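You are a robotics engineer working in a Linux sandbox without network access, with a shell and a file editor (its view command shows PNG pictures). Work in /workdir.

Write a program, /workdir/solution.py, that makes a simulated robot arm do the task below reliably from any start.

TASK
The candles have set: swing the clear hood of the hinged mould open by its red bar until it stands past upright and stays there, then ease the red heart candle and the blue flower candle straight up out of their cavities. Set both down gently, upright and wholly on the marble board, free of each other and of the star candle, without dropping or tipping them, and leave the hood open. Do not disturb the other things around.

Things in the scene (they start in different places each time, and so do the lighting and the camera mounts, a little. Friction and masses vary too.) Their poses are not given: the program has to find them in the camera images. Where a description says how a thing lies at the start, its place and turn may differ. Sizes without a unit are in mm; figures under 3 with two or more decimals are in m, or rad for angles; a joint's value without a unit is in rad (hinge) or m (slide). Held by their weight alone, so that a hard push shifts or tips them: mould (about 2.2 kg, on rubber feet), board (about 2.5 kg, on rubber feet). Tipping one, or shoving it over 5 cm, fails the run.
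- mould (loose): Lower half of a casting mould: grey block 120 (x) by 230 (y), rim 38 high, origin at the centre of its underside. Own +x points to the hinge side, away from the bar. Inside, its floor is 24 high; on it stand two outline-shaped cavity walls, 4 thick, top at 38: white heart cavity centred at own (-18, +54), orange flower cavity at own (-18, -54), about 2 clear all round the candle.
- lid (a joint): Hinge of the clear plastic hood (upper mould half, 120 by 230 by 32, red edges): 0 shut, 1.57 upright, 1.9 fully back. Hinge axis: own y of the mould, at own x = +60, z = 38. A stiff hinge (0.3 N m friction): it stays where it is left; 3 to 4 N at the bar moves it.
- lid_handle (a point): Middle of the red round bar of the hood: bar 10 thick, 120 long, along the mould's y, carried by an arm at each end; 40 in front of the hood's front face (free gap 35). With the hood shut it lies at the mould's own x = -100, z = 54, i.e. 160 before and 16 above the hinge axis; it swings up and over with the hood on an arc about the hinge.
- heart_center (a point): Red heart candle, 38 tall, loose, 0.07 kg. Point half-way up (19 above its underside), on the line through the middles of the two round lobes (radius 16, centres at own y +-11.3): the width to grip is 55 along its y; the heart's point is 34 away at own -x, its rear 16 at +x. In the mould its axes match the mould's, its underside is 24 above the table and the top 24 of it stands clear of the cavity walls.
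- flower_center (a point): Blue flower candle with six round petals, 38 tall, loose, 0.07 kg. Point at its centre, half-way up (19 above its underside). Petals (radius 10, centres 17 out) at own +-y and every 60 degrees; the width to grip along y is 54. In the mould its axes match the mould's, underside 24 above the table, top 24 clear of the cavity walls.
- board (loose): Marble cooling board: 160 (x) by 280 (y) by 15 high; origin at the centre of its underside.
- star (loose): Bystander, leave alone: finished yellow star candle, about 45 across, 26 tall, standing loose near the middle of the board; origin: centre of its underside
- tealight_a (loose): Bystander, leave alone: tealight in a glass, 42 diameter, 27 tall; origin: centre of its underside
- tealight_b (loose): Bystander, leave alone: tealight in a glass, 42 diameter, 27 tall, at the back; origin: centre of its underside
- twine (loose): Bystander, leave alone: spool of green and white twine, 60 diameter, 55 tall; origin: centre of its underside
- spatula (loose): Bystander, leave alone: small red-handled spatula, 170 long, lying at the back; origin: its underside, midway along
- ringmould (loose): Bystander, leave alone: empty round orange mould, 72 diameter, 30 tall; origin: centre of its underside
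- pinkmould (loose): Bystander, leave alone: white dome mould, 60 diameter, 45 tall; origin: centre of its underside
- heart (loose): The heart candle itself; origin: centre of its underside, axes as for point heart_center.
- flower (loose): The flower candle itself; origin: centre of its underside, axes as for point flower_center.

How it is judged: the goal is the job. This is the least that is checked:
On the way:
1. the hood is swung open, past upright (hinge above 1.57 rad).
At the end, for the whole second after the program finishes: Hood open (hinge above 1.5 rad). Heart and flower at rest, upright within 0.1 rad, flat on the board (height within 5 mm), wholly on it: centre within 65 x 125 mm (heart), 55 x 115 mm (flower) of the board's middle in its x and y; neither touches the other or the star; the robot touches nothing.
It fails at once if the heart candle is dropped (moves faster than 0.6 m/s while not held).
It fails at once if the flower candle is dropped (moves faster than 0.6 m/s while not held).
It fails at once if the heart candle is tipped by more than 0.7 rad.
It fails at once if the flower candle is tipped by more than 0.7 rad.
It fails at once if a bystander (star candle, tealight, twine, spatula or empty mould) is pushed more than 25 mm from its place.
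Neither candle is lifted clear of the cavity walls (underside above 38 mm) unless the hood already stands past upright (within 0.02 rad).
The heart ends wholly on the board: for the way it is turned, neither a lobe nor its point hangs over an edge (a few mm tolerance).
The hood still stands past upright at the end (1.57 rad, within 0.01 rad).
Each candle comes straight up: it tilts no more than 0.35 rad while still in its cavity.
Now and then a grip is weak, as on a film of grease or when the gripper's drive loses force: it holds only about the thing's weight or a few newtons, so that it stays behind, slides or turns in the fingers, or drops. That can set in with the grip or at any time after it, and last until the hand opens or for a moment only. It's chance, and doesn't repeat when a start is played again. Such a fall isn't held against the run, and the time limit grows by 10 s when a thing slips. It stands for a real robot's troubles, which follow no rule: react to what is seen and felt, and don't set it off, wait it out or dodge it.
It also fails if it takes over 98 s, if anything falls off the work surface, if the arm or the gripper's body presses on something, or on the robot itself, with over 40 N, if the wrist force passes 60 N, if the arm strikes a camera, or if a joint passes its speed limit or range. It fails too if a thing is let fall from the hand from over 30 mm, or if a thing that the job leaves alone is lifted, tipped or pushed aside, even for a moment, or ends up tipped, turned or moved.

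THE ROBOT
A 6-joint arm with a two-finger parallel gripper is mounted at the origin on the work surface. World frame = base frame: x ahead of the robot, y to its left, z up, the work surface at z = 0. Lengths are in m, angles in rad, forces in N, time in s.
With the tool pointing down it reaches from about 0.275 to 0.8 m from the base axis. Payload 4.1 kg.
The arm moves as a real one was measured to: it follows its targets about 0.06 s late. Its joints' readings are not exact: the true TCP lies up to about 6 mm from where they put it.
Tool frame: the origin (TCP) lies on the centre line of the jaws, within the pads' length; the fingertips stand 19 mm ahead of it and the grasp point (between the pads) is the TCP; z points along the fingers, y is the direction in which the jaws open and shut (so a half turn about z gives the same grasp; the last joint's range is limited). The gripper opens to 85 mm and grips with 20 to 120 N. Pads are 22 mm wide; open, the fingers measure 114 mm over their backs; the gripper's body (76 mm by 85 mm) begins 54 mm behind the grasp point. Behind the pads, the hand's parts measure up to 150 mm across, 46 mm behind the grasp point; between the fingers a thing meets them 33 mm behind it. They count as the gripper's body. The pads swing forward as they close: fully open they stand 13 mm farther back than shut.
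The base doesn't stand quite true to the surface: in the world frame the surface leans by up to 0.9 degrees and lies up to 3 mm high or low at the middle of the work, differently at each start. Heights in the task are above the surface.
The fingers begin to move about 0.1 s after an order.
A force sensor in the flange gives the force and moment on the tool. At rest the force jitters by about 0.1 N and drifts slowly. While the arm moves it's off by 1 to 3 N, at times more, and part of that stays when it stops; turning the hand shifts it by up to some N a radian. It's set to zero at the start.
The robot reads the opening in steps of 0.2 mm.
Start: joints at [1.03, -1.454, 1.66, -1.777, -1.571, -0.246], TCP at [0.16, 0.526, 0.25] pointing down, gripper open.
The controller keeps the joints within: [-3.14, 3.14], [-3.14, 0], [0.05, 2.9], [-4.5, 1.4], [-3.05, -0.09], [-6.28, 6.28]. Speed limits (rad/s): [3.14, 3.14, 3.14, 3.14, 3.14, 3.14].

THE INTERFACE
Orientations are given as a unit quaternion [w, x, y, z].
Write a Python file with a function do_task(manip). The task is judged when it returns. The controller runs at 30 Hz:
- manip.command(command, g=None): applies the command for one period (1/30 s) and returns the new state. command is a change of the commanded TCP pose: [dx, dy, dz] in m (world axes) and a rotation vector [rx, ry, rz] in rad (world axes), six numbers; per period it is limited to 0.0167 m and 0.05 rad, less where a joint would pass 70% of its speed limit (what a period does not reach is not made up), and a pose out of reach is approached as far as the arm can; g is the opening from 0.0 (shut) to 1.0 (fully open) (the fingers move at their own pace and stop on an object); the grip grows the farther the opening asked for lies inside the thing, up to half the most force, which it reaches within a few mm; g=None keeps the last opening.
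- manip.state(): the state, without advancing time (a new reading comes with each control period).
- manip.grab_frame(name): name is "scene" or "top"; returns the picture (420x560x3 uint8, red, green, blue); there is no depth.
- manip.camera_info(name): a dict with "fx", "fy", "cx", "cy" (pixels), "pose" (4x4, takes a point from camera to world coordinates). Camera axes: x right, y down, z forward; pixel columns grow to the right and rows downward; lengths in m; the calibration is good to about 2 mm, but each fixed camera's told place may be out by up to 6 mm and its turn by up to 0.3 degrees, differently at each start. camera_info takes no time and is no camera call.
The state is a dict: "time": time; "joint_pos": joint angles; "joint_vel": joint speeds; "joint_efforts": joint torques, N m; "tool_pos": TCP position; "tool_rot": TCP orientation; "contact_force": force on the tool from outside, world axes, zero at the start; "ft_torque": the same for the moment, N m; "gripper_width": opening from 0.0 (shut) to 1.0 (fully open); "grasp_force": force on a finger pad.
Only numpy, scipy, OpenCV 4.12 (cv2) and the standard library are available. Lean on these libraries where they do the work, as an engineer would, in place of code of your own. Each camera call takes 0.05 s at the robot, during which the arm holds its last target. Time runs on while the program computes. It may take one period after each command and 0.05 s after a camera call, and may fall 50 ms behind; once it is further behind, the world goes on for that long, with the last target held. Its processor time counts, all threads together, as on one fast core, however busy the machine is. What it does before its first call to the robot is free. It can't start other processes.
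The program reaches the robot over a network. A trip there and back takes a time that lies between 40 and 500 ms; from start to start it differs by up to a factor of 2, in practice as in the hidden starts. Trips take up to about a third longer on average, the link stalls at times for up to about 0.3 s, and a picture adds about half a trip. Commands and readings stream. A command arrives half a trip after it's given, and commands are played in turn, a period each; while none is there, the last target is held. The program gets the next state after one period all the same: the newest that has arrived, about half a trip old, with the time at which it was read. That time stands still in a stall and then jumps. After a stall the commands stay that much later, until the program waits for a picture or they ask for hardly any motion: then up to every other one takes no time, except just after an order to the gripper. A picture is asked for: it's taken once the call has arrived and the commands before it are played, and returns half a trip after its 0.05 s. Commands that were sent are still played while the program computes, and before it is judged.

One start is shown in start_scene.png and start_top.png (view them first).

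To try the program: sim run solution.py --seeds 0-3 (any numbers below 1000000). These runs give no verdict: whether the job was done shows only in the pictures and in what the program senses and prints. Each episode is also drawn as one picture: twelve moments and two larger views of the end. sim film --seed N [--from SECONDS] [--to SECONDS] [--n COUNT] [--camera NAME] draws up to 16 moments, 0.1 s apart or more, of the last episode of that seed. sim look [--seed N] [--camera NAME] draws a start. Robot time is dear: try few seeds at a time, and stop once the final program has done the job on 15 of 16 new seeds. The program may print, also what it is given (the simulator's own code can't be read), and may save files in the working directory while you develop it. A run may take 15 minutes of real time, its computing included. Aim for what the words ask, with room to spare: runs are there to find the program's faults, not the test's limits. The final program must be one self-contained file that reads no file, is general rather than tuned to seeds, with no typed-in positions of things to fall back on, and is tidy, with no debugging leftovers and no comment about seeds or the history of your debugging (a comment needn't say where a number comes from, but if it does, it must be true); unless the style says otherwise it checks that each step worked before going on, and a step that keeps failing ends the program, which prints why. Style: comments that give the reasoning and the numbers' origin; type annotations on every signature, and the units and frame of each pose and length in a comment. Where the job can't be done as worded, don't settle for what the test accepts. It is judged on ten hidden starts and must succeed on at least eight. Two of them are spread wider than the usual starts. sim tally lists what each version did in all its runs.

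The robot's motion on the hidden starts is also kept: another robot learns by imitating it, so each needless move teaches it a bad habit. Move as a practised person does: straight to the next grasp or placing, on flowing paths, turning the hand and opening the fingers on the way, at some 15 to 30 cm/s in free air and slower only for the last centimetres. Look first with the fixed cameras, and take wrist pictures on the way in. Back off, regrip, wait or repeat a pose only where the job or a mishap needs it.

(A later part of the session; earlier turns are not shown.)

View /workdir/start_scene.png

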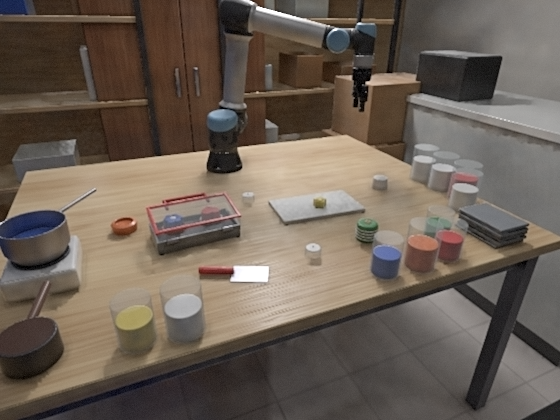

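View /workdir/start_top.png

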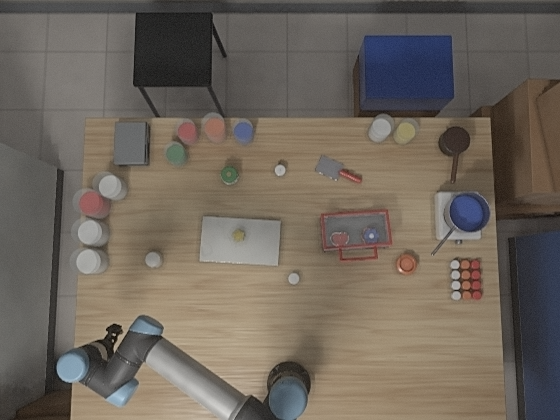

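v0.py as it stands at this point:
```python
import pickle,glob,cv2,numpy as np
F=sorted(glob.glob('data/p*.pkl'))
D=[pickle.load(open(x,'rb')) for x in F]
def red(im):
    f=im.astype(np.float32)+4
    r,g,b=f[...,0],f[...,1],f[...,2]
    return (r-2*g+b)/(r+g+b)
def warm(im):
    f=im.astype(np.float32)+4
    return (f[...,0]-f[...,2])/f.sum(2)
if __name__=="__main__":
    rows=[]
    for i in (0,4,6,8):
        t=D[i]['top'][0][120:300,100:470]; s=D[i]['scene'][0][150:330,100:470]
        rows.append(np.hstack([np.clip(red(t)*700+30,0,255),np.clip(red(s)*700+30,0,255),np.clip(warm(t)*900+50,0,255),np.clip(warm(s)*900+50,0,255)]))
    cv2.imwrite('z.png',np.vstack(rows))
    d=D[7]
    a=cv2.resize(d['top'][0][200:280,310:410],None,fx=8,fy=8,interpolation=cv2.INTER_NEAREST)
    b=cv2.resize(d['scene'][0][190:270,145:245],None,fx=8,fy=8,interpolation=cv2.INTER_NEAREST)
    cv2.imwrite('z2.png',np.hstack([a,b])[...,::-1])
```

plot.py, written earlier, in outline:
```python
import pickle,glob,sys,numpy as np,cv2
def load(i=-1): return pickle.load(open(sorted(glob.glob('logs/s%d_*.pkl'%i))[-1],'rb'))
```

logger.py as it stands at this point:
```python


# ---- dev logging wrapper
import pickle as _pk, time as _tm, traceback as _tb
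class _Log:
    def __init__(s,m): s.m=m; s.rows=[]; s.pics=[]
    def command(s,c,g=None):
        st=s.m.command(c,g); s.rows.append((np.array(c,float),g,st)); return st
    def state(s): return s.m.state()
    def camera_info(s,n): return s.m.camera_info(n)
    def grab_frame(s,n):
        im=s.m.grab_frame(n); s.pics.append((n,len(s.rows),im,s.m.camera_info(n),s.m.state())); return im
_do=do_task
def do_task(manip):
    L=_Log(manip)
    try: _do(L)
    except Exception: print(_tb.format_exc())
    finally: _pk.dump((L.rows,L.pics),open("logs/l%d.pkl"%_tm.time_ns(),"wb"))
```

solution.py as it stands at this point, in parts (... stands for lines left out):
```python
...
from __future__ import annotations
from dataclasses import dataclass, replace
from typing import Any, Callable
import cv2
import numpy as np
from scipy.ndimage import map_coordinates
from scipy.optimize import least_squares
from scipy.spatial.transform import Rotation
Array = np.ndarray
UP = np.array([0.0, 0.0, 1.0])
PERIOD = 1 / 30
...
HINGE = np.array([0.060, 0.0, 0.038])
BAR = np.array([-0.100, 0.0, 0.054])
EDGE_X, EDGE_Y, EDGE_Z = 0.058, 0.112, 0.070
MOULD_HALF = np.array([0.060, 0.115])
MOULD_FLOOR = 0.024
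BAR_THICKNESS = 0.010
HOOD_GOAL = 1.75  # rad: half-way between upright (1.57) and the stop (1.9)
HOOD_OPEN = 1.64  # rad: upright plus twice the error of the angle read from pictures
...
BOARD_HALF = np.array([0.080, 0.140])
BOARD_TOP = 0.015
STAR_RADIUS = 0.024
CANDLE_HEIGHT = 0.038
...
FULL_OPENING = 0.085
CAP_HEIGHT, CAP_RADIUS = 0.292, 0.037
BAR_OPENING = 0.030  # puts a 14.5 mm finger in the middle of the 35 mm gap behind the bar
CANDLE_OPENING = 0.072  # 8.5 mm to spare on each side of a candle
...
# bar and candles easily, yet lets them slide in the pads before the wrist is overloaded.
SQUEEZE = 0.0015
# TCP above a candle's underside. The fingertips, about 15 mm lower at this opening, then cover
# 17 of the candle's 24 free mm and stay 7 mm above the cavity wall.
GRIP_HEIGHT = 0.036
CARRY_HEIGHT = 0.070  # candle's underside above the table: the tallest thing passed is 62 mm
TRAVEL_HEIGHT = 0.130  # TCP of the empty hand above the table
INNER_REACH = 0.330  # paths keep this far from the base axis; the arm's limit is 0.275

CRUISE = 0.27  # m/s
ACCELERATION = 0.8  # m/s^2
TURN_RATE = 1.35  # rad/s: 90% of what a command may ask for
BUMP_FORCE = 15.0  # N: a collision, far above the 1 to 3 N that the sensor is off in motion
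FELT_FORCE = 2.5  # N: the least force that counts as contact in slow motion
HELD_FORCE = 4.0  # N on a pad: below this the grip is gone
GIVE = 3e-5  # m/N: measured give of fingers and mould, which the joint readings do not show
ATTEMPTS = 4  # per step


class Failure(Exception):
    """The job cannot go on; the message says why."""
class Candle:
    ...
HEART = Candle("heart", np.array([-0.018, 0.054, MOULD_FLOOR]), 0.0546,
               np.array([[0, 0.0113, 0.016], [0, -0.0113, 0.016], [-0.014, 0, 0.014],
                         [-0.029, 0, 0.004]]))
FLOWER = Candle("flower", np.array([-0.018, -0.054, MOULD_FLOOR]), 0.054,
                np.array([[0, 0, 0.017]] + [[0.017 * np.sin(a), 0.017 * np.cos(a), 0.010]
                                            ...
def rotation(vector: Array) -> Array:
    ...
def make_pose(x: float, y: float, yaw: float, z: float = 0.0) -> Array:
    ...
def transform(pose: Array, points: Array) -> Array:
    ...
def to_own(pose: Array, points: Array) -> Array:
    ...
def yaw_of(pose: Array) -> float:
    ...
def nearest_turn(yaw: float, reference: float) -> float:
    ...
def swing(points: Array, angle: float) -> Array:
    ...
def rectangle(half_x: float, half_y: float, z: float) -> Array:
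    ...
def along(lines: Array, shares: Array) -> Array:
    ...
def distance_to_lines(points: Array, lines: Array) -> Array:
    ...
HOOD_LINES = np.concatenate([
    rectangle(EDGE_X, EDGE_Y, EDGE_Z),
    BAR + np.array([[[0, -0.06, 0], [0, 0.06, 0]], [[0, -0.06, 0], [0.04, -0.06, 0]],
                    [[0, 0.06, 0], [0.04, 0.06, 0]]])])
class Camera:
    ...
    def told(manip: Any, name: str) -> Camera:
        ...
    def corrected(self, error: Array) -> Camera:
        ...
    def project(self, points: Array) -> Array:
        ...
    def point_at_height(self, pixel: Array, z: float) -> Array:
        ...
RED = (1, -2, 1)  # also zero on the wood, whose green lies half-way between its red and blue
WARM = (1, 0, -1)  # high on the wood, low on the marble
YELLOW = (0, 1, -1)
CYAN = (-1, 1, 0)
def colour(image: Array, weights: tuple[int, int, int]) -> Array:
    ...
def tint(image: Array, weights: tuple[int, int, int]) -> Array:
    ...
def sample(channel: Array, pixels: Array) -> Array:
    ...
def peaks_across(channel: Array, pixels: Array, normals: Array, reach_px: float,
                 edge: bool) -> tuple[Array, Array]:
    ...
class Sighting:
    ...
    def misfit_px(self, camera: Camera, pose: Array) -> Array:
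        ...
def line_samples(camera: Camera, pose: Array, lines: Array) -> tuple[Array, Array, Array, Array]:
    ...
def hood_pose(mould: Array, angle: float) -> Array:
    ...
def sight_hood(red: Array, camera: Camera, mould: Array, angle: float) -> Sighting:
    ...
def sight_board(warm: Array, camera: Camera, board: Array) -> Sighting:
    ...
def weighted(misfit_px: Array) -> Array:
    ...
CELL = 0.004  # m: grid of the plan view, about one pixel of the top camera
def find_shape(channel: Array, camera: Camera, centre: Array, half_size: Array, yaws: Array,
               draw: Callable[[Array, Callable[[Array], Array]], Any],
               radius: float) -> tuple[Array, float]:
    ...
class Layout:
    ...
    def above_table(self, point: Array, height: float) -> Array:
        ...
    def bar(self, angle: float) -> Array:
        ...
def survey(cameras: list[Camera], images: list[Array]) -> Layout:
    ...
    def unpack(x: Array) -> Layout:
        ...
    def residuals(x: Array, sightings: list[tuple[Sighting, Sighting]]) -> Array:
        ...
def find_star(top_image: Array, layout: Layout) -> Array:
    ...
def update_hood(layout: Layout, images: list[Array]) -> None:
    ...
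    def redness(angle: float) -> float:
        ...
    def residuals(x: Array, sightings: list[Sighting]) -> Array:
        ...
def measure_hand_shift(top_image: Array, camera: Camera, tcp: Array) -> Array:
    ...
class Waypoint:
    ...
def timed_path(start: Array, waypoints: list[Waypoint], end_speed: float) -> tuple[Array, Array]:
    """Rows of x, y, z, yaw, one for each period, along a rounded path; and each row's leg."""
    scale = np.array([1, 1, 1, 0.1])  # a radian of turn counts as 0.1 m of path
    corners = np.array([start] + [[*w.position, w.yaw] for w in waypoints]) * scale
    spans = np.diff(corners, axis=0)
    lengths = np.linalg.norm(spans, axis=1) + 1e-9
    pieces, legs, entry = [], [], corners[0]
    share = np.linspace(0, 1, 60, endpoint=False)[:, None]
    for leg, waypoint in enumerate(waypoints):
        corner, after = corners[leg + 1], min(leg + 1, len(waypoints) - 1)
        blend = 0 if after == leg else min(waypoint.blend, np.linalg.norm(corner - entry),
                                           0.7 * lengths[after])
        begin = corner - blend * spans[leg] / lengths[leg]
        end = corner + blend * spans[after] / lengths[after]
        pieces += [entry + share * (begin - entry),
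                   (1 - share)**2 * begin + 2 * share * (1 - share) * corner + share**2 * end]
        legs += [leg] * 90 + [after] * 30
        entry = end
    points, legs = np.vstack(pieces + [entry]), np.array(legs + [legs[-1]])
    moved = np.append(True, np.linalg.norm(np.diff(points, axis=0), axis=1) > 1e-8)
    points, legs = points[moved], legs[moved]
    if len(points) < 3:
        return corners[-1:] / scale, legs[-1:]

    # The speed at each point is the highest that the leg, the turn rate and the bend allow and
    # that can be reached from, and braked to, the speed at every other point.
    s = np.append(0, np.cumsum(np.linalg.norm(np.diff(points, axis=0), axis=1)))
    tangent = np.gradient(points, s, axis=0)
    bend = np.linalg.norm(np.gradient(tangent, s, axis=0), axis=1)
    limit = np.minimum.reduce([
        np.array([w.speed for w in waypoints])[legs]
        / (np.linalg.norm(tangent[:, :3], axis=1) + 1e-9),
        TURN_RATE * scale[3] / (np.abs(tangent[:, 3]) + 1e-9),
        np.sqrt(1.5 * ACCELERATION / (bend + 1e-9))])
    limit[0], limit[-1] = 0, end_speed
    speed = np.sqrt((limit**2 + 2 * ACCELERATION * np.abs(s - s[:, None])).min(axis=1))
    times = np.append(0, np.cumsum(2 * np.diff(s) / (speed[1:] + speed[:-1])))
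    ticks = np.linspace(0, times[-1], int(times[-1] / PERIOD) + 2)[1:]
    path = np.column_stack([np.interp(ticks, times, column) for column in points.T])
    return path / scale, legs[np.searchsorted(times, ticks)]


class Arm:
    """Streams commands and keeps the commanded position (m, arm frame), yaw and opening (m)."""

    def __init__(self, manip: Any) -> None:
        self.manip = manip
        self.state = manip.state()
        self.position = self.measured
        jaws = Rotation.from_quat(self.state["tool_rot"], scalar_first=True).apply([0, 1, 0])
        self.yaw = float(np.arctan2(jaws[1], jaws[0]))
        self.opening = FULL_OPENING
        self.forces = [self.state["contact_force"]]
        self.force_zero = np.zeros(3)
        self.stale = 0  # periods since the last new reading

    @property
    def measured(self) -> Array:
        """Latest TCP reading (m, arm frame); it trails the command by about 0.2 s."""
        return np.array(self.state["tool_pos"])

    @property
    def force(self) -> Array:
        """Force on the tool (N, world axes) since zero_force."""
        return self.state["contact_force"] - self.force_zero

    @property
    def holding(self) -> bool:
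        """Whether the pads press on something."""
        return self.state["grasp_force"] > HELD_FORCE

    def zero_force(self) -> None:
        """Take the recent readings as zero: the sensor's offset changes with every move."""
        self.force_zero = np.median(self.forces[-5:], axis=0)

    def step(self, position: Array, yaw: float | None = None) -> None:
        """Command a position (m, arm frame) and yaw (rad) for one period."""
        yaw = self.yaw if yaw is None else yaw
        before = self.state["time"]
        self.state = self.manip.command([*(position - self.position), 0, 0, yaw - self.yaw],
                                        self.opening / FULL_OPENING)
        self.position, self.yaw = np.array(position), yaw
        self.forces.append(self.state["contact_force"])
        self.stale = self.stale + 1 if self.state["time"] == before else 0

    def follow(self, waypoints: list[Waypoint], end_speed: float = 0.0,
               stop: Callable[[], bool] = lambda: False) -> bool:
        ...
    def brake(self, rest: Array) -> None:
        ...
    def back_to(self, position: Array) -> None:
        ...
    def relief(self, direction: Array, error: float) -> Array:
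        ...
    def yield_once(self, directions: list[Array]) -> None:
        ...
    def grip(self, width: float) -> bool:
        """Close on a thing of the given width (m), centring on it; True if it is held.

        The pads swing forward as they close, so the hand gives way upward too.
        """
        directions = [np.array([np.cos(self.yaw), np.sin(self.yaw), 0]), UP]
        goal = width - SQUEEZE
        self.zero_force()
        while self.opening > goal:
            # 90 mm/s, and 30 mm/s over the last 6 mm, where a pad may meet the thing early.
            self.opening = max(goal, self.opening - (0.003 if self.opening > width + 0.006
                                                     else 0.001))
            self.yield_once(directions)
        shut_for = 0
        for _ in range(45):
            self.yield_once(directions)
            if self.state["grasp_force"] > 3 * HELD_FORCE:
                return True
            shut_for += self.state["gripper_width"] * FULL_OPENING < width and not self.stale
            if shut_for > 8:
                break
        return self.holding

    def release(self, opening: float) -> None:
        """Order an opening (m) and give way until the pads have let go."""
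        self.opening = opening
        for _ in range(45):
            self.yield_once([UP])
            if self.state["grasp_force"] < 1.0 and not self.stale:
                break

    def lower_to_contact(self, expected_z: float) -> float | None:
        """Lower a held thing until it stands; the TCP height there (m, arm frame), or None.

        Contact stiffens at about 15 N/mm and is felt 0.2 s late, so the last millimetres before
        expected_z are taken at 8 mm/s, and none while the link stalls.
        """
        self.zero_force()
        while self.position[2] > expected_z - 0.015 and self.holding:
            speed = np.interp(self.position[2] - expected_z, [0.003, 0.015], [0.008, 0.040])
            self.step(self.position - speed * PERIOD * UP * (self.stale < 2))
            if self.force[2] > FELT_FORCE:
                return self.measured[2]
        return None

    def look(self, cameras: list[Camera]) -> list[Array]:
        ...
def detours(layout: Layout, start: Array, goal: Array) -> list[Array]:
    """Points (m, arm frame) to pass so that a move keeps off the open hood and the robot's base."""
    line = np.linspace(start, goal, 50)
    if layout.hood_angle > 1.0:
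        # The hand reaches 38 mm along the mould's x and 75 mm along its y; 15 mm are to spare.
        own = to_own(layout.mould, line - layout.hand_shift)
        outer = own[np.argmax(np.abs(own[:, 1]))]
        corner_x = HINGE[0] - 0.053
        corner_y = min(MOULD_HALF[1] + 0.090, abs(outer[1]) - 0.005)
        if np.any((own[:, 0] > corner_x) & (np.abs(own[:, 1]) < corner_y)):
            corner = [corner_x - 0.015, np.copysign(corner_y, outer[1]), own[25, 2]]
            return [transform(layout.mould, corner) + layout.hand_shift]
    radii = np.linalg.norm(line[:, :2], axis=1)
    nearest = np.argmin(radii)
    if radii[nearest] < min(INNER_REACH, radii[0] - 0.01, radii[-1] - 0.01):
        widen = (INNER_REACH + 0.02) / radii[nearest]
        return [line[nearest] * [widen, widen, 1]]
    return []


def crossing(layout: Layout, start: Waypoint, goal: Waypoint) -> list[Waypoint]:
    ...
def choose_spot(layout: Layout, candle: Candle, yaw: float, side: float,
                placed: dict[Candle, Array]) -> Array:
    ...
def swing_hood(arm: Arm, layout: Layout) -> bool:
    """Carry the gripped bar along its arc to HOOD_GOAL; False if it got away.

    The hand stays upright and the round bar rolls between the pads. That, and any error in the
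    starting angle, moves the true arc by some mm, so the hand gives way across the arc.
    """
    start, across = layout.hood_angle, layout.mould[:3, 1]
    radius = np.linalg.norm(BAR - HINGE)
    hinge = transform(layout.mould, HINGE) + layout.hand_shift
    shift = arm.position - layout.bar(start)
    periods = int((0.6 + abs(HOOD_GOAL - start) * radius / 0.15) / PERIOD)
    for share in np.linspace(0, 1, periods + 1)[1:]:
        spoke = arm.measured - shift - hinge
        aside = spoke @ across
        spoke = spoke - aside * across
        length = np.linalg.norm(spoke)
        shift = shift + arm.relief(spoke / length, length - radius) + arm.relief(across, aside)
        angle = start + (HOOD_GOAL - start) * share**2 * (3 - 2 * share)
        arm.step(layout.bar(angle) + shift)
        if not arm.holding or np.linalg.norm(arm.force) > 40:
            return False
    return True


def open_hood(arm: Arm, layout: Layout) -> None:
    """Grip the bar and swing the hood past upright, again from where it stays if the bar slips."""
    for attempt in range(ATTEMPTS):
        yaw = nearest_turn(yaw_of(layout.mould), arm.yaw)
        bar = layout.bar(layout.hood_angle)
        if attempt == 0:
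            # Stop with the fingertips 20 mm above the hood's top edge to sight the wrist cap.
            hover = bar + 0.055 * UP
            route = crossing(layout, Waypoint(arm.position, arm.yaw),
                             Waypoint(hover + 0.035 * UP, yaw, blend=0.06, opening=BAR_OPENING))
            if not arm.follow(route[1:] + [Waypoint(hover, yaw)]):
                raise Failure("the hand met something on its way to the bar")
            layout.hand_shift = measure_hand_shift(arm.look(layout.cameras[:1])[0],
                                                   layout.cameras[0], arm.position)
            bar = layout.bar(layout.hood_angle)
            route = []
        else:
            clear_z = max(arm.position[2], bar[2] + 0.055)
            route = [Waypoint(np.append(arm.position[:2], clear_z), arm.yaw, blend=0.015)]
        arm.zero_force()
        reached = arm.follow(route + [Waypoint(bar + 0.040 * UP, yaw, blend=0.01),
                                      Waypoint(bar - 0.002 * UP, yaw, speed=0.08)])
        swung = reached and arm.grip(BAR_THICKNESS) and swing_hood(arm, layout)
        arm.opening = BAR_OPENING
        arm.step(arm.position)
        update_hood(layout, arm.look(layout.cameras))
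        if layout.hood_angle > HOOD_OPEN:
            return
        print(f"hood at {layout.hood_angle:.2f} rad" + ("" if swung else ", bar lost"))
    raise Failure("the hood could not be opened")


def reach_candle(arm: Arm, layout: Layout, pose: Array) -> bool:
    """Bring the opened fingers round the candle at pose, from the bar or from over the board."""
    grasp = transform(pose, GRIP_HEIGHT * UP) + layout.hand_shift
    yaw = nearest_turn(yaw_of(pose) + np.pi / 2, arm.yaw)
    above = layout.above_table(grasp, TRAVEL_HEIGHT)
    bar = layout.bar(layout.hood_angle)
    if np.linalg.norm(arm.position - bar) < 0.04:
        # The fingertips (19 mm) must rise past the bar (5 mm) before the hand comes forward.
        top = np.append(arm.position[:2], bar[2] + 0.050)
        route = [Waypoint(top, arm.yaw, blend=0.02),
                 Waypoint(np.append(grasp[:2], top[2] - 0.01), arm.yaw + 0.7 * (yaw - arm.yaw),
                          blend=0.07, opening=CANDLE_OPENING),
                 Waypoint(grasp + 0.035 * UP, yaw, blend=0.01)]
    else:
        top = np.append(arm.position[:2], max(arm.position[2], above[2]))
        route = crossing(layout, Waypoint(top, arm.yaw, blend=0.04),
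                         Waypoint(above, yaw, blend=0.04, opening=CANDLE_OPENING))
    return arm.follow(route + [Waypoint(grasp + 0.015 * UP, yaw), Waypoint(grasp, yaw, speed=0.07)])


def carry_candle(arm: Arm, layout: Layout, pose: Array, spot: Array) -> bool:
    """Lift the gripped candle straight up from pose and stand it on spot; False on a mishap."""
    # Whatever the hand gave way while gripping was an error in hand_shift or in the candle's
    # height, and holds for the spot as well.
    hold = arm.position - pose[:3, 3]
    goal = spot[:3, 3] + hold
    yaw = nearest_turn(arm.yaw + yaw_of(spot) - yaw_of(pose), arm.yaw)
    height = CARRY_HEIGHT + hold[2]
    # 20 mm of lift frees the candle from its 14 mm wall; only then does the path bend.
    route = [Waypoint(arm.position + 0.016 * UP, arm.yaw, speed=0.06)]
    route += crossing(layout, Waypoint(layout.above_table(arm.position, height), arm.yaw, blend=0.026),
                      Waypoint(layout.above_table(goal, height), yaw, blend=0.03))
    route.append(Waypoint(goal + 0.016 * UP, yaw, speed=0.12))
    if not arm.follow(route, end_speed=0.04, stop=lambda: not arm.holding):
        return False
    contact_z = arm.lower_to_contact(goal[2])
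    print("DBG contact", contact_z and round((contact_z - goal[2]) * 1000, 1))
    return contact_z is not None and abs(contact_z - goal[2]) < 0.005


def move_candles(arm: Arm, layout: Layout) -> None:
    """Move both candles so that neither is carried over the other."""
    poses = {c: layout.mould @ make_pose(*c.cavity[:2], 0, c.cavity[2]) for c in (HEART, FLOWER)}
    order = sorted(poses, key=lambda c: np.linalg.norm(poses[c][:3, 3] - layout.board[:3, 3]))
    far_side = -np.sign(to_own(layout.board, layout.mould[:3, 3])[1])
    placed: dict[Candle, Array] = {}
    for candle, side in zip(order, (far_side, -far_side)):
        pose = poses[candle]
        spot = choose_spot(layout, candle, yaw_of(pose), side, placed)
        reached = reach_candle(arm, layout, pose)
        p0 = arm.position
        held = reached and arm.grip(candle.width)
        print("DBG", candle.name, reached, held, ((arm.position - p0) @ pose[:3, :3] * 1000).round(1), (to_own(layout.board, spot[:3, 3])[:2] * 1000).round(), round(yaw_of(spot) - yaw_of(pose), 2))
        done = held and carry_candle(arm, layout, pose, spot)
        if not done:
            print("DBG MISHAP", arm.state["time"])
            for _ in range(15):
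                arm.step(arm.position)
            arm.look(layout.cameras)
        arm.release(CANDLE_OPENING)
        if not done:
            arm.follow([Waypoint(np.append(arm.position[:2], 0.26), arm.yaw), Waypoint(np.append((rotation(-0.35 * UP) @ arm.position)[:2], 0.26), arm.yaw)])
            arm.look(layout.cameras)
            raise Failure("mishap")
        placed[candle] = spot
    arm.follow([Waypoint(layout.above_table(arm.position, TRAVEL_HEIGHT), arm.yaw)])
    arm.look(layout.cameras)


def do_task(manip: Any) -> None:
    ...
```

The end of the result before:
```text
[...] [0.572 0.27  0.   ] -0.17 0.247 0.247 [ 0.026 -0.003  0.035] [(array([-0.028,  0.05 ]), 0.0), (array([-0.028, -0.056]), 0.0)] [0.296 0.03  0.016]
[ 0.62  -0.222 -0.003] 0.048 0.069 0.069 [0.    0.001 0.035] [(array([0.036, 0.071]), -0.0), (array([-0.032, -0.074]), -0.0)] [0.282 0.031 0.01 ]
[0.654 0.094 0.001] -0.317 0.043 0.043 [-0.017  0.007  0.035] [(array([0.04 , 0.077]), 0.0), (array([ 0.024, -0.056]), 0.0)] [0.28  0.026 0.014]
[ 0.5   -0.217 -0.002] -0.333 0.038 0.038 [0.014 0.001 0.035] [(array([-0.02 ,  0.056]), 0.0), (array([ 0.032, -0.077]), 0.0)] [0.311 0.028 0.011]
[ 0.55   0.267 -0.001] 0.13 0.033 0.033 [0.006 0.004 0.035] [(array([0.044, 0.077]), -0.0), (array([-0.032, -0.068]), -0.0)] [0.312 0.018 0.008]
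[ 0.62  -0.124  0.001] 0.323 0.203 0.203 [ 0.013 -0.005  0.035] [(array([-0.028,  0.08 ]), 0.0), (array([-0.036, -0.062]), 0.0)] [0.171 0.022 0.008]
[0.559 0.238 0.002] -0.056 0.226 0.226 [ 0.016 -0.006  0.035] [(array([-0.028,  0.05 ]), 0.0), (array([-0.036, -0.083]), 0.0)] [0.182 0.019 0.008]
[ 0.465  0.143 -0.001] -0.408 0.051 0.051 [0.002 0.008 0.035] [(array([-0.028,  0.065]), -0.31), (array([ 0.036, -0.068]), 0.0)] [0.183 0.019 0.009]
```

```bash
cd /workdir; ./go.sh 3 6; python3 plot.py 3
```

View /workdir/z.png

```text
seed 3: ran (24.2 s, 0.14 s of it while the program computed)
  peaks (forces smoothed over 0.04 s; joint_speed as a share of its limit): {'wrist_N': 42.94, 'joint_speed': 0.41}
  printed:
    DBG [ 0.53  -0.223 -0.   ] 0.05 th 0.242 [ 0.443  0.099 -0.001] [0.008 0.001 0.035]
    DBG shift [1.3 2.9 0. ] th 1.725 moved [ 0.7 -0.1  0. ] 0.003 tcp-bar [-0.4 -0.1  1.9]
    DBG heart True True [0.  0.4 0.3] [40. 80.] 0.0
    DBG contact 1.7
    DBG flower True True [0.  0.6 0.3] [-32. -65.] 0.0
    DBG contact 0.2
seed 3 drawn, picture: /workdir/pics/film_14_3.png
seed 6: ran (24.77 s, 0.1 s of it while the program computed)
  peaks (forces smoothed over 0.04 s; joint_speed as a share of its limit): {'wrist_N': 20.31, 'joint_speed': 0.41}
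  printed:
    DBG [0.654 0.094 0.001] -0.32 th 0.043 [ 0.651 -0.285  0.   ] [-0.017  0.007  0.035]
    DBG shift [4.8 4.7 0. ] th 1.722 moved [ 3.1 -0.5  0. ] 0.006 tcp-bar [-4.   0.3  2.5]
    DBG flower True True [0.  0.  0.1] [ 24. -56.] -0.0
    DBG contact -0.8
    DBG heart True True [0. 0. 0.] [40. 77.] -0.0
    DBG contact -0.9
seed 6 drawn, picture: /workdir/pics/film_15_6.png
```

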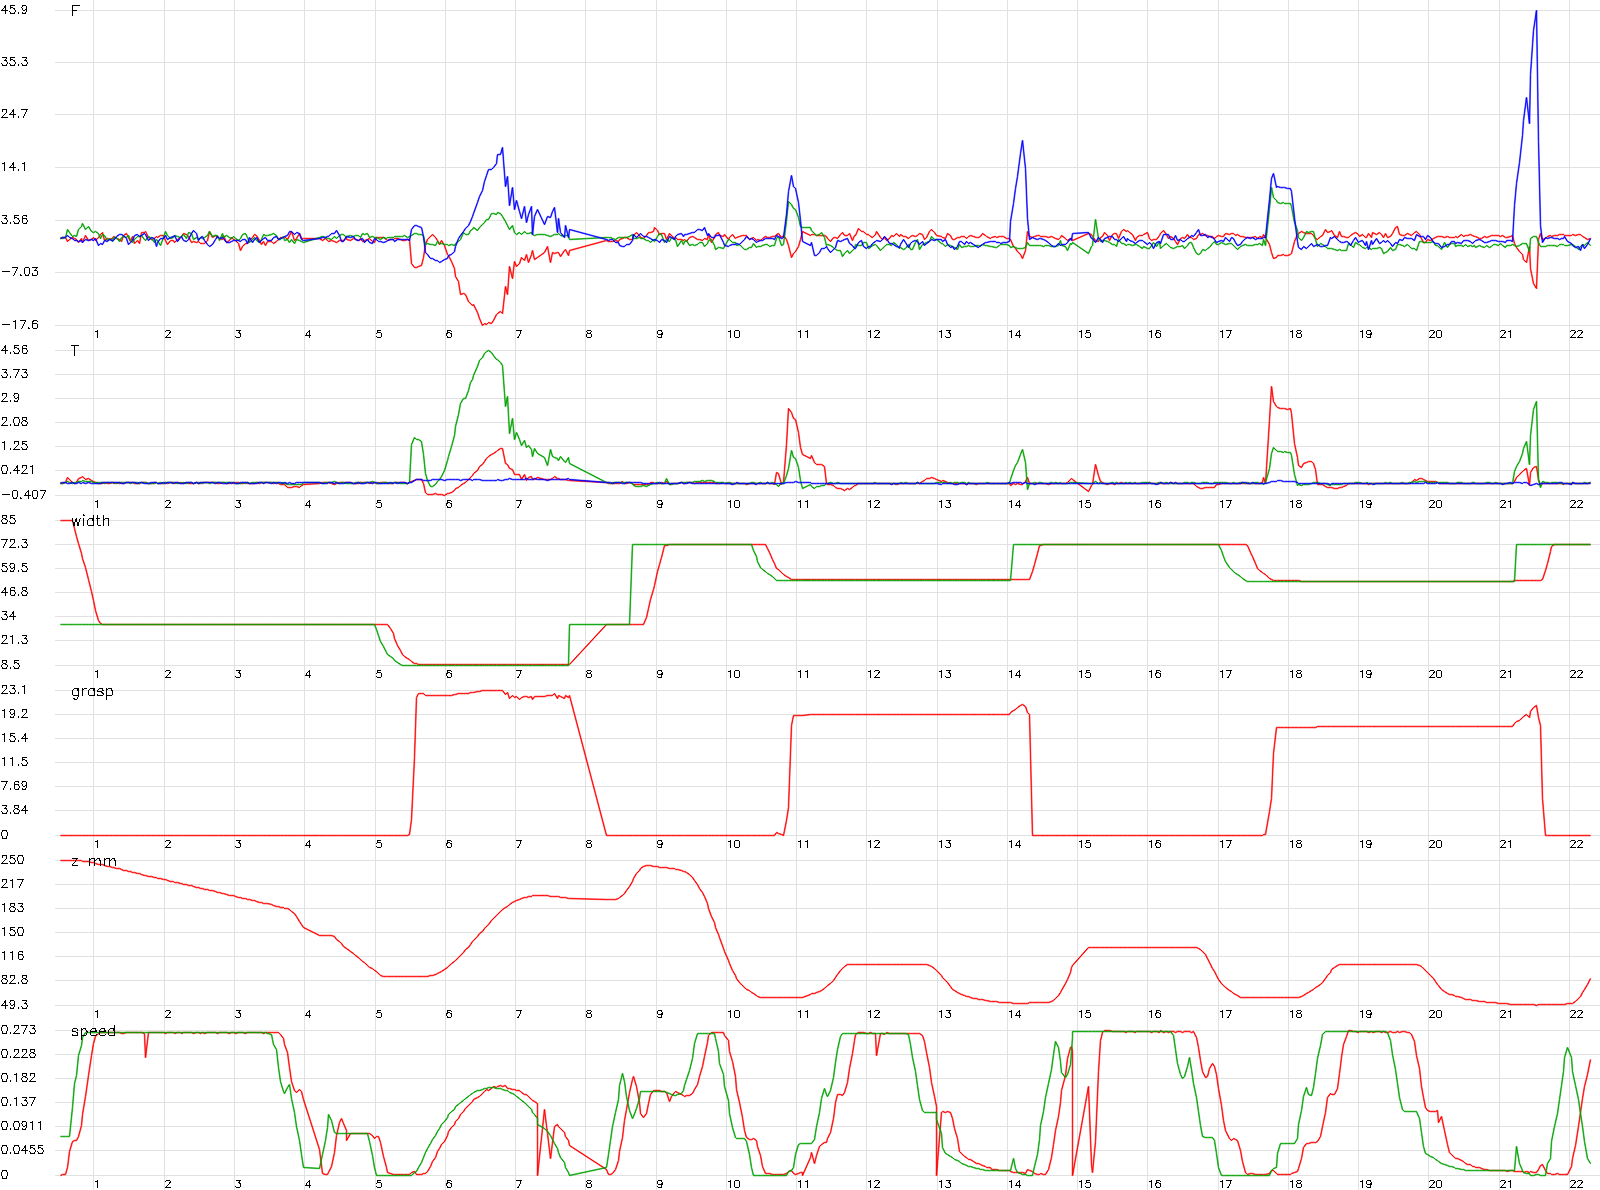

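```bash
cd /workdir; cat > t2.py <<'E'
import solution as S
from solution import *
from v0 import D
from plot import load
np.set_printoptions(precision=2,suppress=True,linewidth=200)
class M:
    def __init__(s,d): s.d=d
    def camera_info(s,n): return s.d[n+'_info']
def perline(L,ims):
    out=[]
    for c,im in zip(L.cameras,ims):
        s=sight_hood(colour(im,RED),c,L.mould,L.hood_angle); m=s.misfit_px(c,hood_pose(L.mould,L.hood_angle)); k=distance_to_lines(s.points,HOOD_LINES).argmin(1)
        out+=[np.median(m[k==i]) if (k==i).any() else np.nan for i in range(7)]
    return np.array(out)
print('lines: y-, rear, y+, front, bar, arm-, arm+')
A=[]
for d in D:
    cams=[Camera.told(M(d),n) for n in('top','scene')]; ims=[d['top'][0],d['scene'][0]]
    L=survey(cams,ims); A.append(perline(L,ims)); print(round(L.hood_angle,3),A[-1])
print(np.nanmean(A,0))
out=[]
for sd in (3,6):
    rows,pics=load(sd); d={p[0]+'_info':p[3] for p in pics}; cams=[Camera.told(M(d),n) for n in('top','scene')]
    L=survey(cams,[pics[0][2],pics[1][2]]); L0=replace(L); ims=[pics[3][2],pics[4][2]]; update_hood(L,ims); print(perline(L,ims)); L0.hood_angle=L.hood_angle; print(perline(L0,ims))
    for LL,II in ((survey(cams,[pics[0][2],pics[1][2]]),[pics[0][2],pics[1][2]]),(L,ims)):
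      for c,im in zip(LL.cameras,II):
        cc=c.project(transform(LL.mould,[0.02,0,.08])); Mx=np.array([[3.6,0,200-3.6*cc[0]],[0,3.6,200-3.6*cc[1]]]); o=cv2.warpAffine(im,Mx,(400,400),flags=cv2.INTER_CUBIC)
        s=sight_hood(colour(im,RED),c,LL.mould,LL.hood_angle)
        for p in s.pixels: cv2.circle(o,(Mx@[*p,1]).round().astype(int),1,(0,255,0),-1)
        out.append(o)
cv2.imwrite('z2.png',np.vstack([np.hstack(out[:4]),np.hstack(out[4:])])[...,::-1])
E
python3 t2.py 2>&1 | grep -v Warn; python3 plot.py 6 4 12
```

View /workdir/z2.png

View /workdir/z.png

```text
  print(np.nanmean(A,0))
lines: y-, rear, y+, front, bar, arm-, arm+
0.08 [ 0.08  0.03  0.03  0.03  0.04  0.03  0.07 -0.04 -0.05  0.01  0.     nan   nan   nan]
0.051 [-0.09 -0.15 -0.05 -0.17  0.07  0.1   0.01 -0.12  0.09 -0.25  0.11   nan   nan   nan]
0.137 [ 0.08 -0.01 -0.03  0.06 -0.01  0.15  0.1  -0.15  0.17 -0.02 -0.08   nan   nan   nan]
0.242 [ 0.06  0.09  0.15  0.02 -0.23  0.21  0.08  0.02  0.14 -0.01  0.07   nan   nan   nan]
0.247 [ 0.05 -0.01  0.1  -0.06  0.04  0.03 -0.07  0.15 -0.05  0.06 -0.07   nan   nan   nan]
0.069 [ 0.11  0.05  0.12  0.06 -0.07  0.08  0.04 -0.05 -0.08 -0.07 -0.01   nan   nan   nan]
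0.043 [ 0.03 -0.06  0.01 -0.12  0.02 -0.   -0.06 -0.06 -0.01 -0.07 -0.01   nan   nan   nan]
0.038 [-0.02  0.07  0.05 -0.06 -0.22  0.37  0.05  0.06 -0.03  0.05 -0.06   nan   nan   nan]
0.033 [-0.08 -0.05 -0.12 -0.07  0.06 -0.19 -0.04   nan -0.07  0.08   nan   nan   nan   nan]
0.203 [-0.08  0.01 -0.07 -0.   -0.01  0.18  0.03  0.12 -0.01  0.07 -0.01   nan   nan   nan]
0.226 [-0.04 -0.03 -0.03  0.06  0.13  0.03  0.01  0.04  0.04 -0.01 -0.01   nan   nan   nan]
0.051 [ 0.06 -0.02 -0.01 -0.08 -0.   -0.06 -0.15 -0.05 -0.09  0.03 -0.02   nan   nan   nan]
[ 0.01 -0.01  0.01 -0.03 -0.02  0.08  0.01 -0.01  0.   -0.01 -0.01   nan   nan   nan]
[  nan -0.29   nan  0.32   nan   nan   nan  0.13  0.01  0.1  -0.08 -0.06 -0.11  0.03]
[  nan -0.41   nan  0.45   nan   nan   nan  0.25 -0.13 -0.01  0.03 -0.14  0.02  0.15]
[  nan  0.45   nan  0.35   nan   nan   nan  0.   -0.17  0.04 -0.05  0.13 -0.08  0.19]
[  nan -0.29   nan  1.14   nan   nan   nan  0.19 -0.84 -0.35  0.46 -0.38  0.19  0.53]
```

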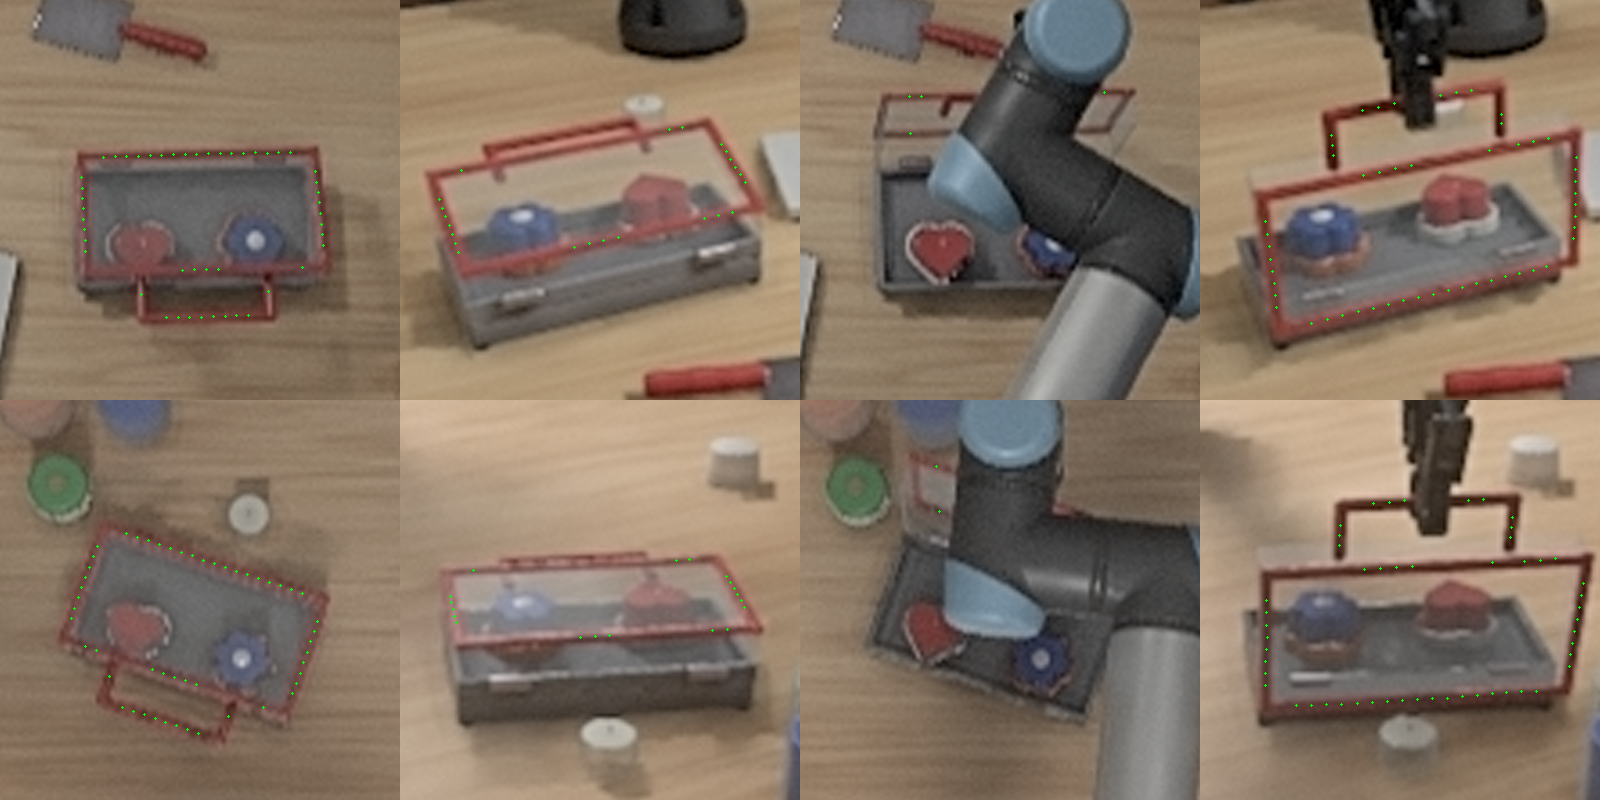

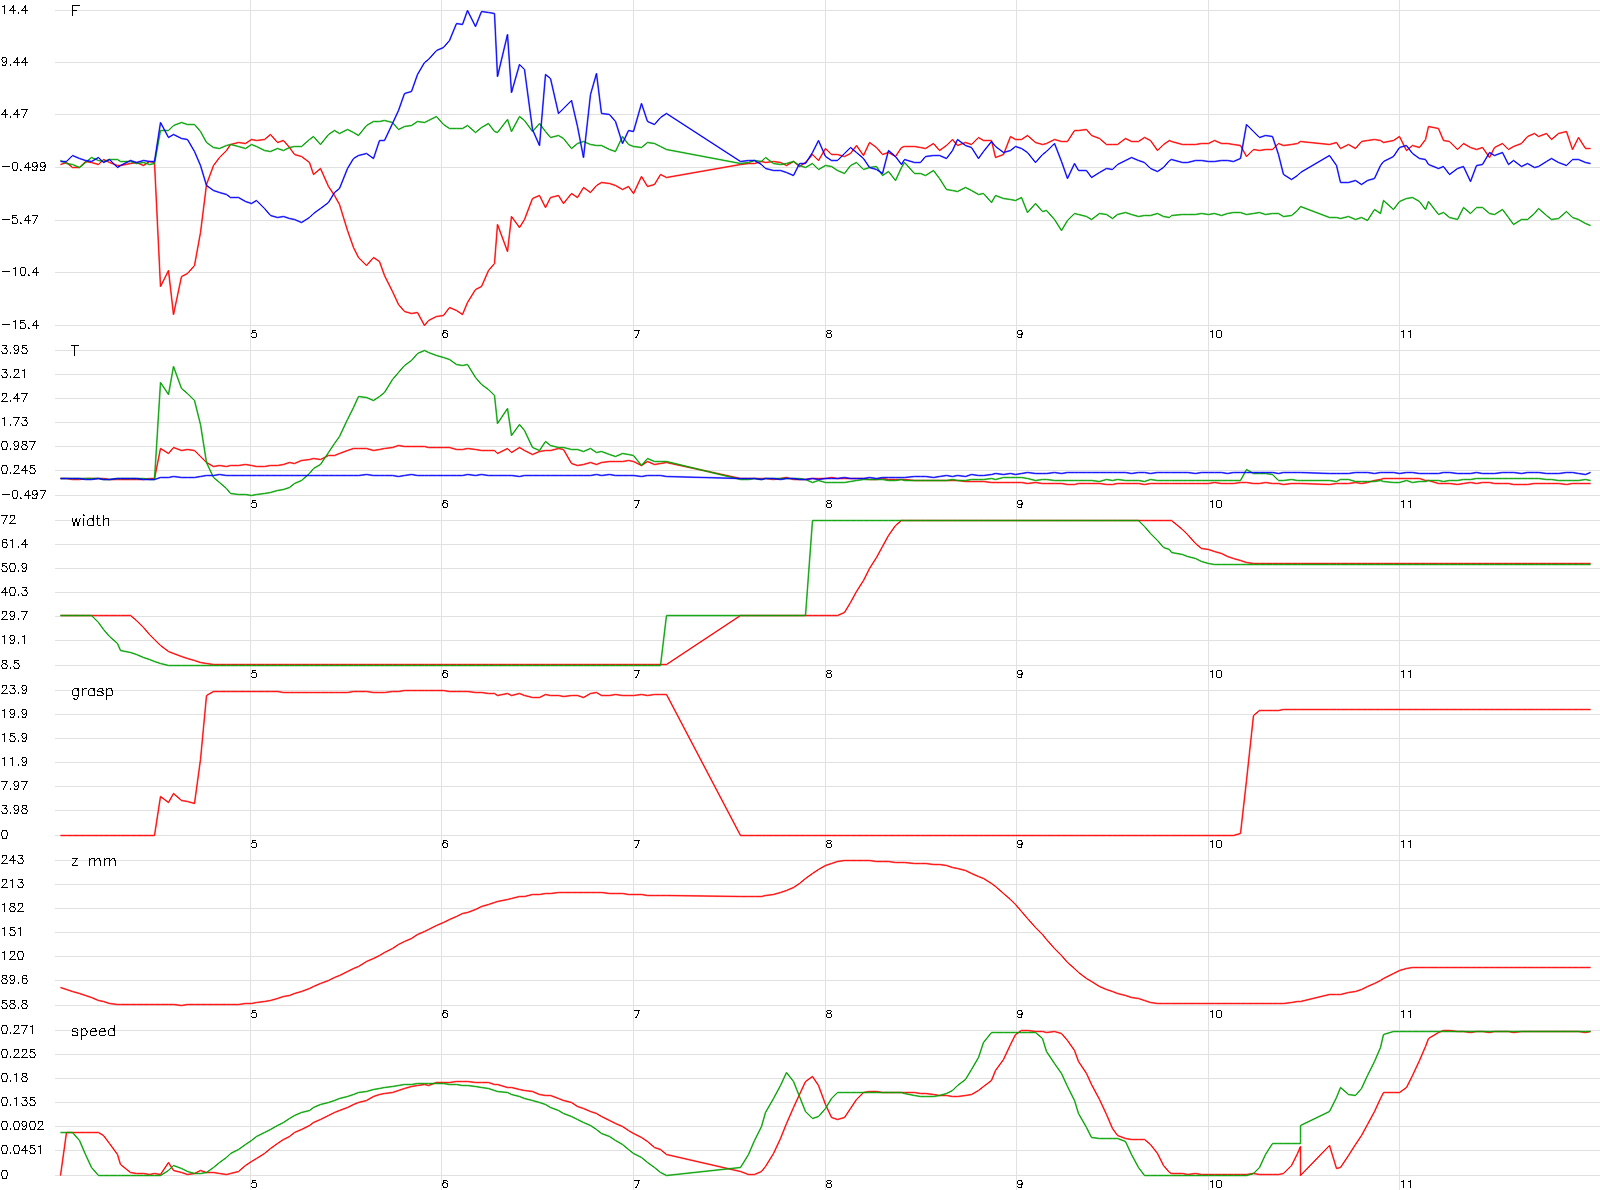

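```bash
cd /workdir; python3 - <<'E'
s=open('solution.py').read()
def rep(a,b):
    global s
    assert s.count(a)==1,(a,s.count(a)); s=s.replace(a,b)
def between(a,b,new):
    global s
    i=s.index(a); j=s.index(b,i); s=s[:i]+new+s[j:]

rep("BUMP_FORCE = 15.0  # N: a collision, far above the 1 to 3 N that the sensor is off in motion",
    "BUMP_FORCE = 20.0  # N: a collision; moving and turning alone shift the reading by some 5 N")
rep("HELD_FORCE = 4.0  # N on a pad: below this the grip is gone","HELD_FORCE = 4.0  # N on a pad: below this the grip is weak or gone")
between("    points, legs = np.vstack(pieces","    tangent = np.gradient",'''    points, legs = np.vstack(pieces + [entry]), np.array(legs + [legs[-1]])
    knots = np.append(0, np.cumsum(np.linalg.norm(np.diff(points, axis=0), axis=1) + 1e-12))
    s = np.linspace(0, knots[-1], int(knots[-1] / 0.0015) + 3)
    points = np.column_stack([np.interp(s, knots, column) for column in points.T])
    legs = legs[np.searchsorted(knots, s, side="right") - 1]

    # The speed at each point is the highest that the leg, the turn rate and the bend allow and
    # that can be reached from, and braked to, the speed at every other point.
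''')
rep("        self.stale = 0  # periods since the last new reading\n","        self.stale = 0  # periods since the last new reading\n        self.commanded = [self.position]\n        self.held_width = 0.0  # m, of the thing last gripped\n")
between("    @property\n    def holding","    def zero_force",'''    @property
    def gap(self) -> float:
        """Latest reading of the opening (m)."""
        return self.state["gripper_width"] * FULL_OPENING

    @property
    def delay(self) -> float:
        """Age (s) of the command that the latest reading shows, while the hand goes down."""
        lower = np.array(self.commanded[-30:])[::-1, 2] < self.measured[2]
        return PERIOD * max(5, np.argmin(np.append(lower, False)))

    def lost_hold(self) -> bool:
        """Whether the gripped thing has gone; call it once a period.

        A pad force that fades may mean an empty hand or a weak drive with the thing still in it.
        Closing further tells which, and is the right reflex in both cases.
        """
        tight = max(self.held_width - 0.012, 0.0)
        if self.state["grasp_force"] < HELD_FORCE:
            self.opening = tight
            return self.gap < tight + 0.003
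        if self.state["grasp_force"] > 40:  # the drive is back: return to the light grip
            self.opening = max(self.opening, min(self.held_width, self.gap + 0.003) - SQUEEZE)
        return False

''')
rep("        self.forces.append(","        self.commanded.append(self.position)\n        self.forces.append(")
between("        goal = width - SQUEEZE","    def release",'''        goal, self.held_width = width - SQUEEZE, width
        self.zero_force()
        while self.opening > goal:
            # 90 mm/s, and 30 mm/s over the last 7 mm, where a pad may meet the thing early.
            closing = 0.003 if self.opening > width + 0.007 else 0.001
            self.opening = max(goal, self.opening - closing)
            self.yield_once(directions)
        shut_for = 0
        for _ in range(60):
            self.yield_once(directions)
            shut_for += self.gap < width and not self.stale
            centred = abs(self.force @ directions[0]) < 2 * FELT_FORCE
            if shut_for > 12 or (centred and self.state["grasp_force"] > 3 * HELD_FORCE):
                return True
            if shut_for > 5 and self.lost_hold():
                break
        return False

''')
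between("    def lower_to_contact","    def look",'''    def lower_to_contact(self, expected_z: float) -> bool:
        """Lower the held thing until it stands; True if it did so near expected_z (m, arm frame).

        Contact stiffens at about 15 N/mm and is felt late, so the speed is such that the command
        runs just 1.2 mm ahead of the reading where contact is expected. Higher up, where only a
        thing that has slid down can touch, it runs 2.8 mm ahead. The search ends 15 mm lower,
        before the fingertips could touch.
        """
        self.zero_force()
        while self.position[2] > expected_z - 0.015 and not self.lost_hold():
            lead = np.interp(self.position[2] - expected_z, [0.002, 0.006], [0.0012, 0.0028])
            self.step(self.position - lead / self.delay * PERIOD * UP * (self.stale < 2))
            if self.force[2] > FELT_FORCE:
                print("DBG contact", round((self.measured[2] - expected_z) * 1000, 1), self.delay)
                return abs(self.measured[2] - expected_z) < 0.004
        return False

''')
rep("        if not arm.holding or np.linalg.norm(arm.force) > 40:","        if arm.lost_hold() or np.linalg.norm(arm.force) > 40:")
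between("        swung = reached and","        if layout.hood_angle > HOOD_OPEN",'''        gripped = reached and arm.grip(BAR_THICKNESS)
        gripped_at, start = arm.position, layout.hood_angle
        swung = gripped and swing_hood(arm, layout)
        arm.opening = BAR_OPENING
        arm.step(arm.position)
        update_hood(layout, arm.look(layout.cameras))
        if swung and start < 0.5:
            # A low bar cannot dodge the pads, so the grip has measured it along the mould's x.
            forward = layout.mould[:3, 0]
            print("DBG touch", round(1000 * forward @ (gripped_at - layout.bar(start)), 1), "cap", (layout.hand_shift * 1000).round(1))
            layout.hand_shift += forward * (forward @ (gripped_at - layout.bar(start)))
''')
between("    route.append(Waypoint(goal + 0.016","def move_candles",'''    route.append(Waypoint(goal + 0.016 * UP, yaw, speed=0.12))
    return (arm.follow(route, end_speed=0.015, stop=arm.lost_hold)
            and arm.lower_to_contact(goal[2]))


''')
rep("            for _ in range(15):\n                arm.step(arm.position)\n            arm.look(layout.cameras)\n","")
rep("            raise Failure(\"mishap\")\n","            continue\n")
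rep("        top = np.append(arm.position[:2], max(arm.position[2], above[2]))\n","        above[2] = max(arm.position[2], above[2])\n        top = np.append(arm.position[:2], above[2])\n")
rep("    if layout.hood_angle > 1.0:\n","    if layout.hood_angle > 1.0 and line[:, 2].min() < OVER_HOOD - 0.01:\n")
rep("INNER_REACH =","OVER_HOOD = 0.250  # TCP height at which the fingertips pass 25 mm over the raised bar\nINNER_REACH =")
open('solution.py','w').write(s)

l=open('logger.py').read()
l=l.replace("        st=s.m.command(c,g);","""        if s.rows and _DROPS:
            f=s.rows[-1][2]
            if f['grasp_force']>10 and (f['gripper_width']>.5)==(_DROPS[0][0]=='c'): s.n+=1
            elif f['gripper_width']>.8: s.n=0
            if s.n>_DROPS[0][1]: s.k=_DROPS.pop(0)[2]; s.n=0; print('FORCED DROP',f['time'],f['tool_pos'].round(3))
        if s.k>0: s.k-=1; g=g+.04
        st=s.m.command(c,g);""").replace("s.m=m;","s.m=m; s.n=0; s.k=0;")
open('logger.py','w').write(l)
E
cat > go.sh <<'E'
#!/bin/bash
(cat solution.py logger.py; echo "_DROPS=[$DROPS]") > dev.py; for s in "$@"; do sim run dev.py --seeds $s | grep -v "^1 run"; mv $(ls -t logs/l*.pkl | head -1) logs/s${s}_$(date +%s).pkl; done
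E
DROPS="('c',40,8),('c',22,8)" ./go.sh 0;  ./go.sh 1 2 4
```

```text
seed 0: ran (25.2 s, 0.21 s of it while the program computed)
  peaks (forces smoothed over 0.04 s; joint_speed as a share of its limit): {'wrist_N': 20.18, 'joint_speed': 0.43}
  printed:
    DBG [0.536 0.253 0.004] -0.2 th 0.056 [ 0.45  -0.191  0.001] [ 0.003 -0.004  0.035]
    DBG touch -5.5 cap [-1.7  1.9  0. ]
    DBG shift [-7.1  3.   0. ] th 1.69 moved [ 4.9  0.6 -0. ] -0.003 tcp-bar [5.7 0.4 2. ]
    DBG flower True True [-0.   0.   0.1] [ 32. -80.] 0.0
    FORCED DROP 11.1667 [0.498 0.046 0.109]
    DBG MISHAP 11.975
    DBG heart True True [0. 0. 0.] [-28.  68.] 0.0
    FORCED DROP 19.4167 [0.525 0.304 0.105]
    DBG MISHAP 20.2417
seed 0 drawn, picture: /workdir/pics/film_16_0.png
seed 1: ran (26.61 s, 0.18 s of it while the program computed)
  peaks (forces smoothed over 0.04 s; joint_speed as a share of its limit): {'wrist_N': 19.03, 'joint_speed': 0.44}
  printed:
    DBG [ 0.618 -0.199 -0.002] 0.2 th 0.081 [0.421 0.256 0.001] [-0.005 -0.005  0.035]
    DBG touch -3.3 cap [ 5.5 -1.8  0. ]
    DBG shift [ 2.3 -2.4  0. ] th 1.725 moved [ 2.3 -0.3  0. ] -0.0 tcp-bar [1.  1.7 1.4]
    DBG heart True True [0. 0. 0.] [32. 65.] -0.0
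    DBG contact -2.0 0.16666666666666666
    DBG flower True True [-0.   0.   0.1] [-36. -83.] -0.0
    DBG contact -1.5 0.2
seed 1 drawn, picture: /workdir/pics/film_17_1.png
seed 2: ran (26.24 s, 0.14 s of it while the program computed)
  peaks (forces smoothed over 0.04 s; joint_speed as a share of its limit): {'wrist_N': 20.39, 'joint_speed': 0.41}
  printed:
    DBG [0.608 0.157 0.002] -0.15 th 0.137 [ 0.475 -0.255 -0.003] [ 0.01  -0.002  0.035]
    DBG touch -3.1 cap [-0.5  0.9  0. ]
    DBG shift [-3.7  1.4 -0. ] th 1.724 moved [ 2.1 -0.4  0. ] 0.007 tcp-bar [ 2.1  0.4 -0.7]
    DBG flower True True [0. 0. 0.] [-36. -68.] -0.0
    DBG contact 0.5 0.23333333333333334
    DBG heart True True [0.  0.  0.1] [44. 80.] -0.0
    DBG contact 0.1 0.3
seed 2 drawn, picture: /workdir/pics/film_18_2.png
seed 4: ran (25.92 s, 0.17 s of it while the program computed)
  peaks (forces smoothed over 0.04 s; joint_speed as a share of its limit): {'wrist_N': 24.41, 'joint_speed': 0.42}
  printed:
    DBG [0.572 0.27  0.   ] -0.17 th 0.247 [ 0.511 -0.236  0.001] [ 0.026 -0.003  0.035]
    DBG touch -2.7 cap [4.  4.4 0. ]
    DBG shift [ 1.3  4.8 -0. ] th 1.73 moved [1.  0.1 0. ] 0.007 tcp-bar [0.7 0.5 0.6]
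    DBG flower True True [0. 0. 0.] [-28. -56.] -0.0
    DBG contact 1.1 0.2
    DBG heart True True [ 0.  -0.   0.1] [-28.  53.] -0.0
    DBG contact 0.8 0.26666666666666666
seed 4 drawn, picture: /workdir/pics/film_19_4.png
```

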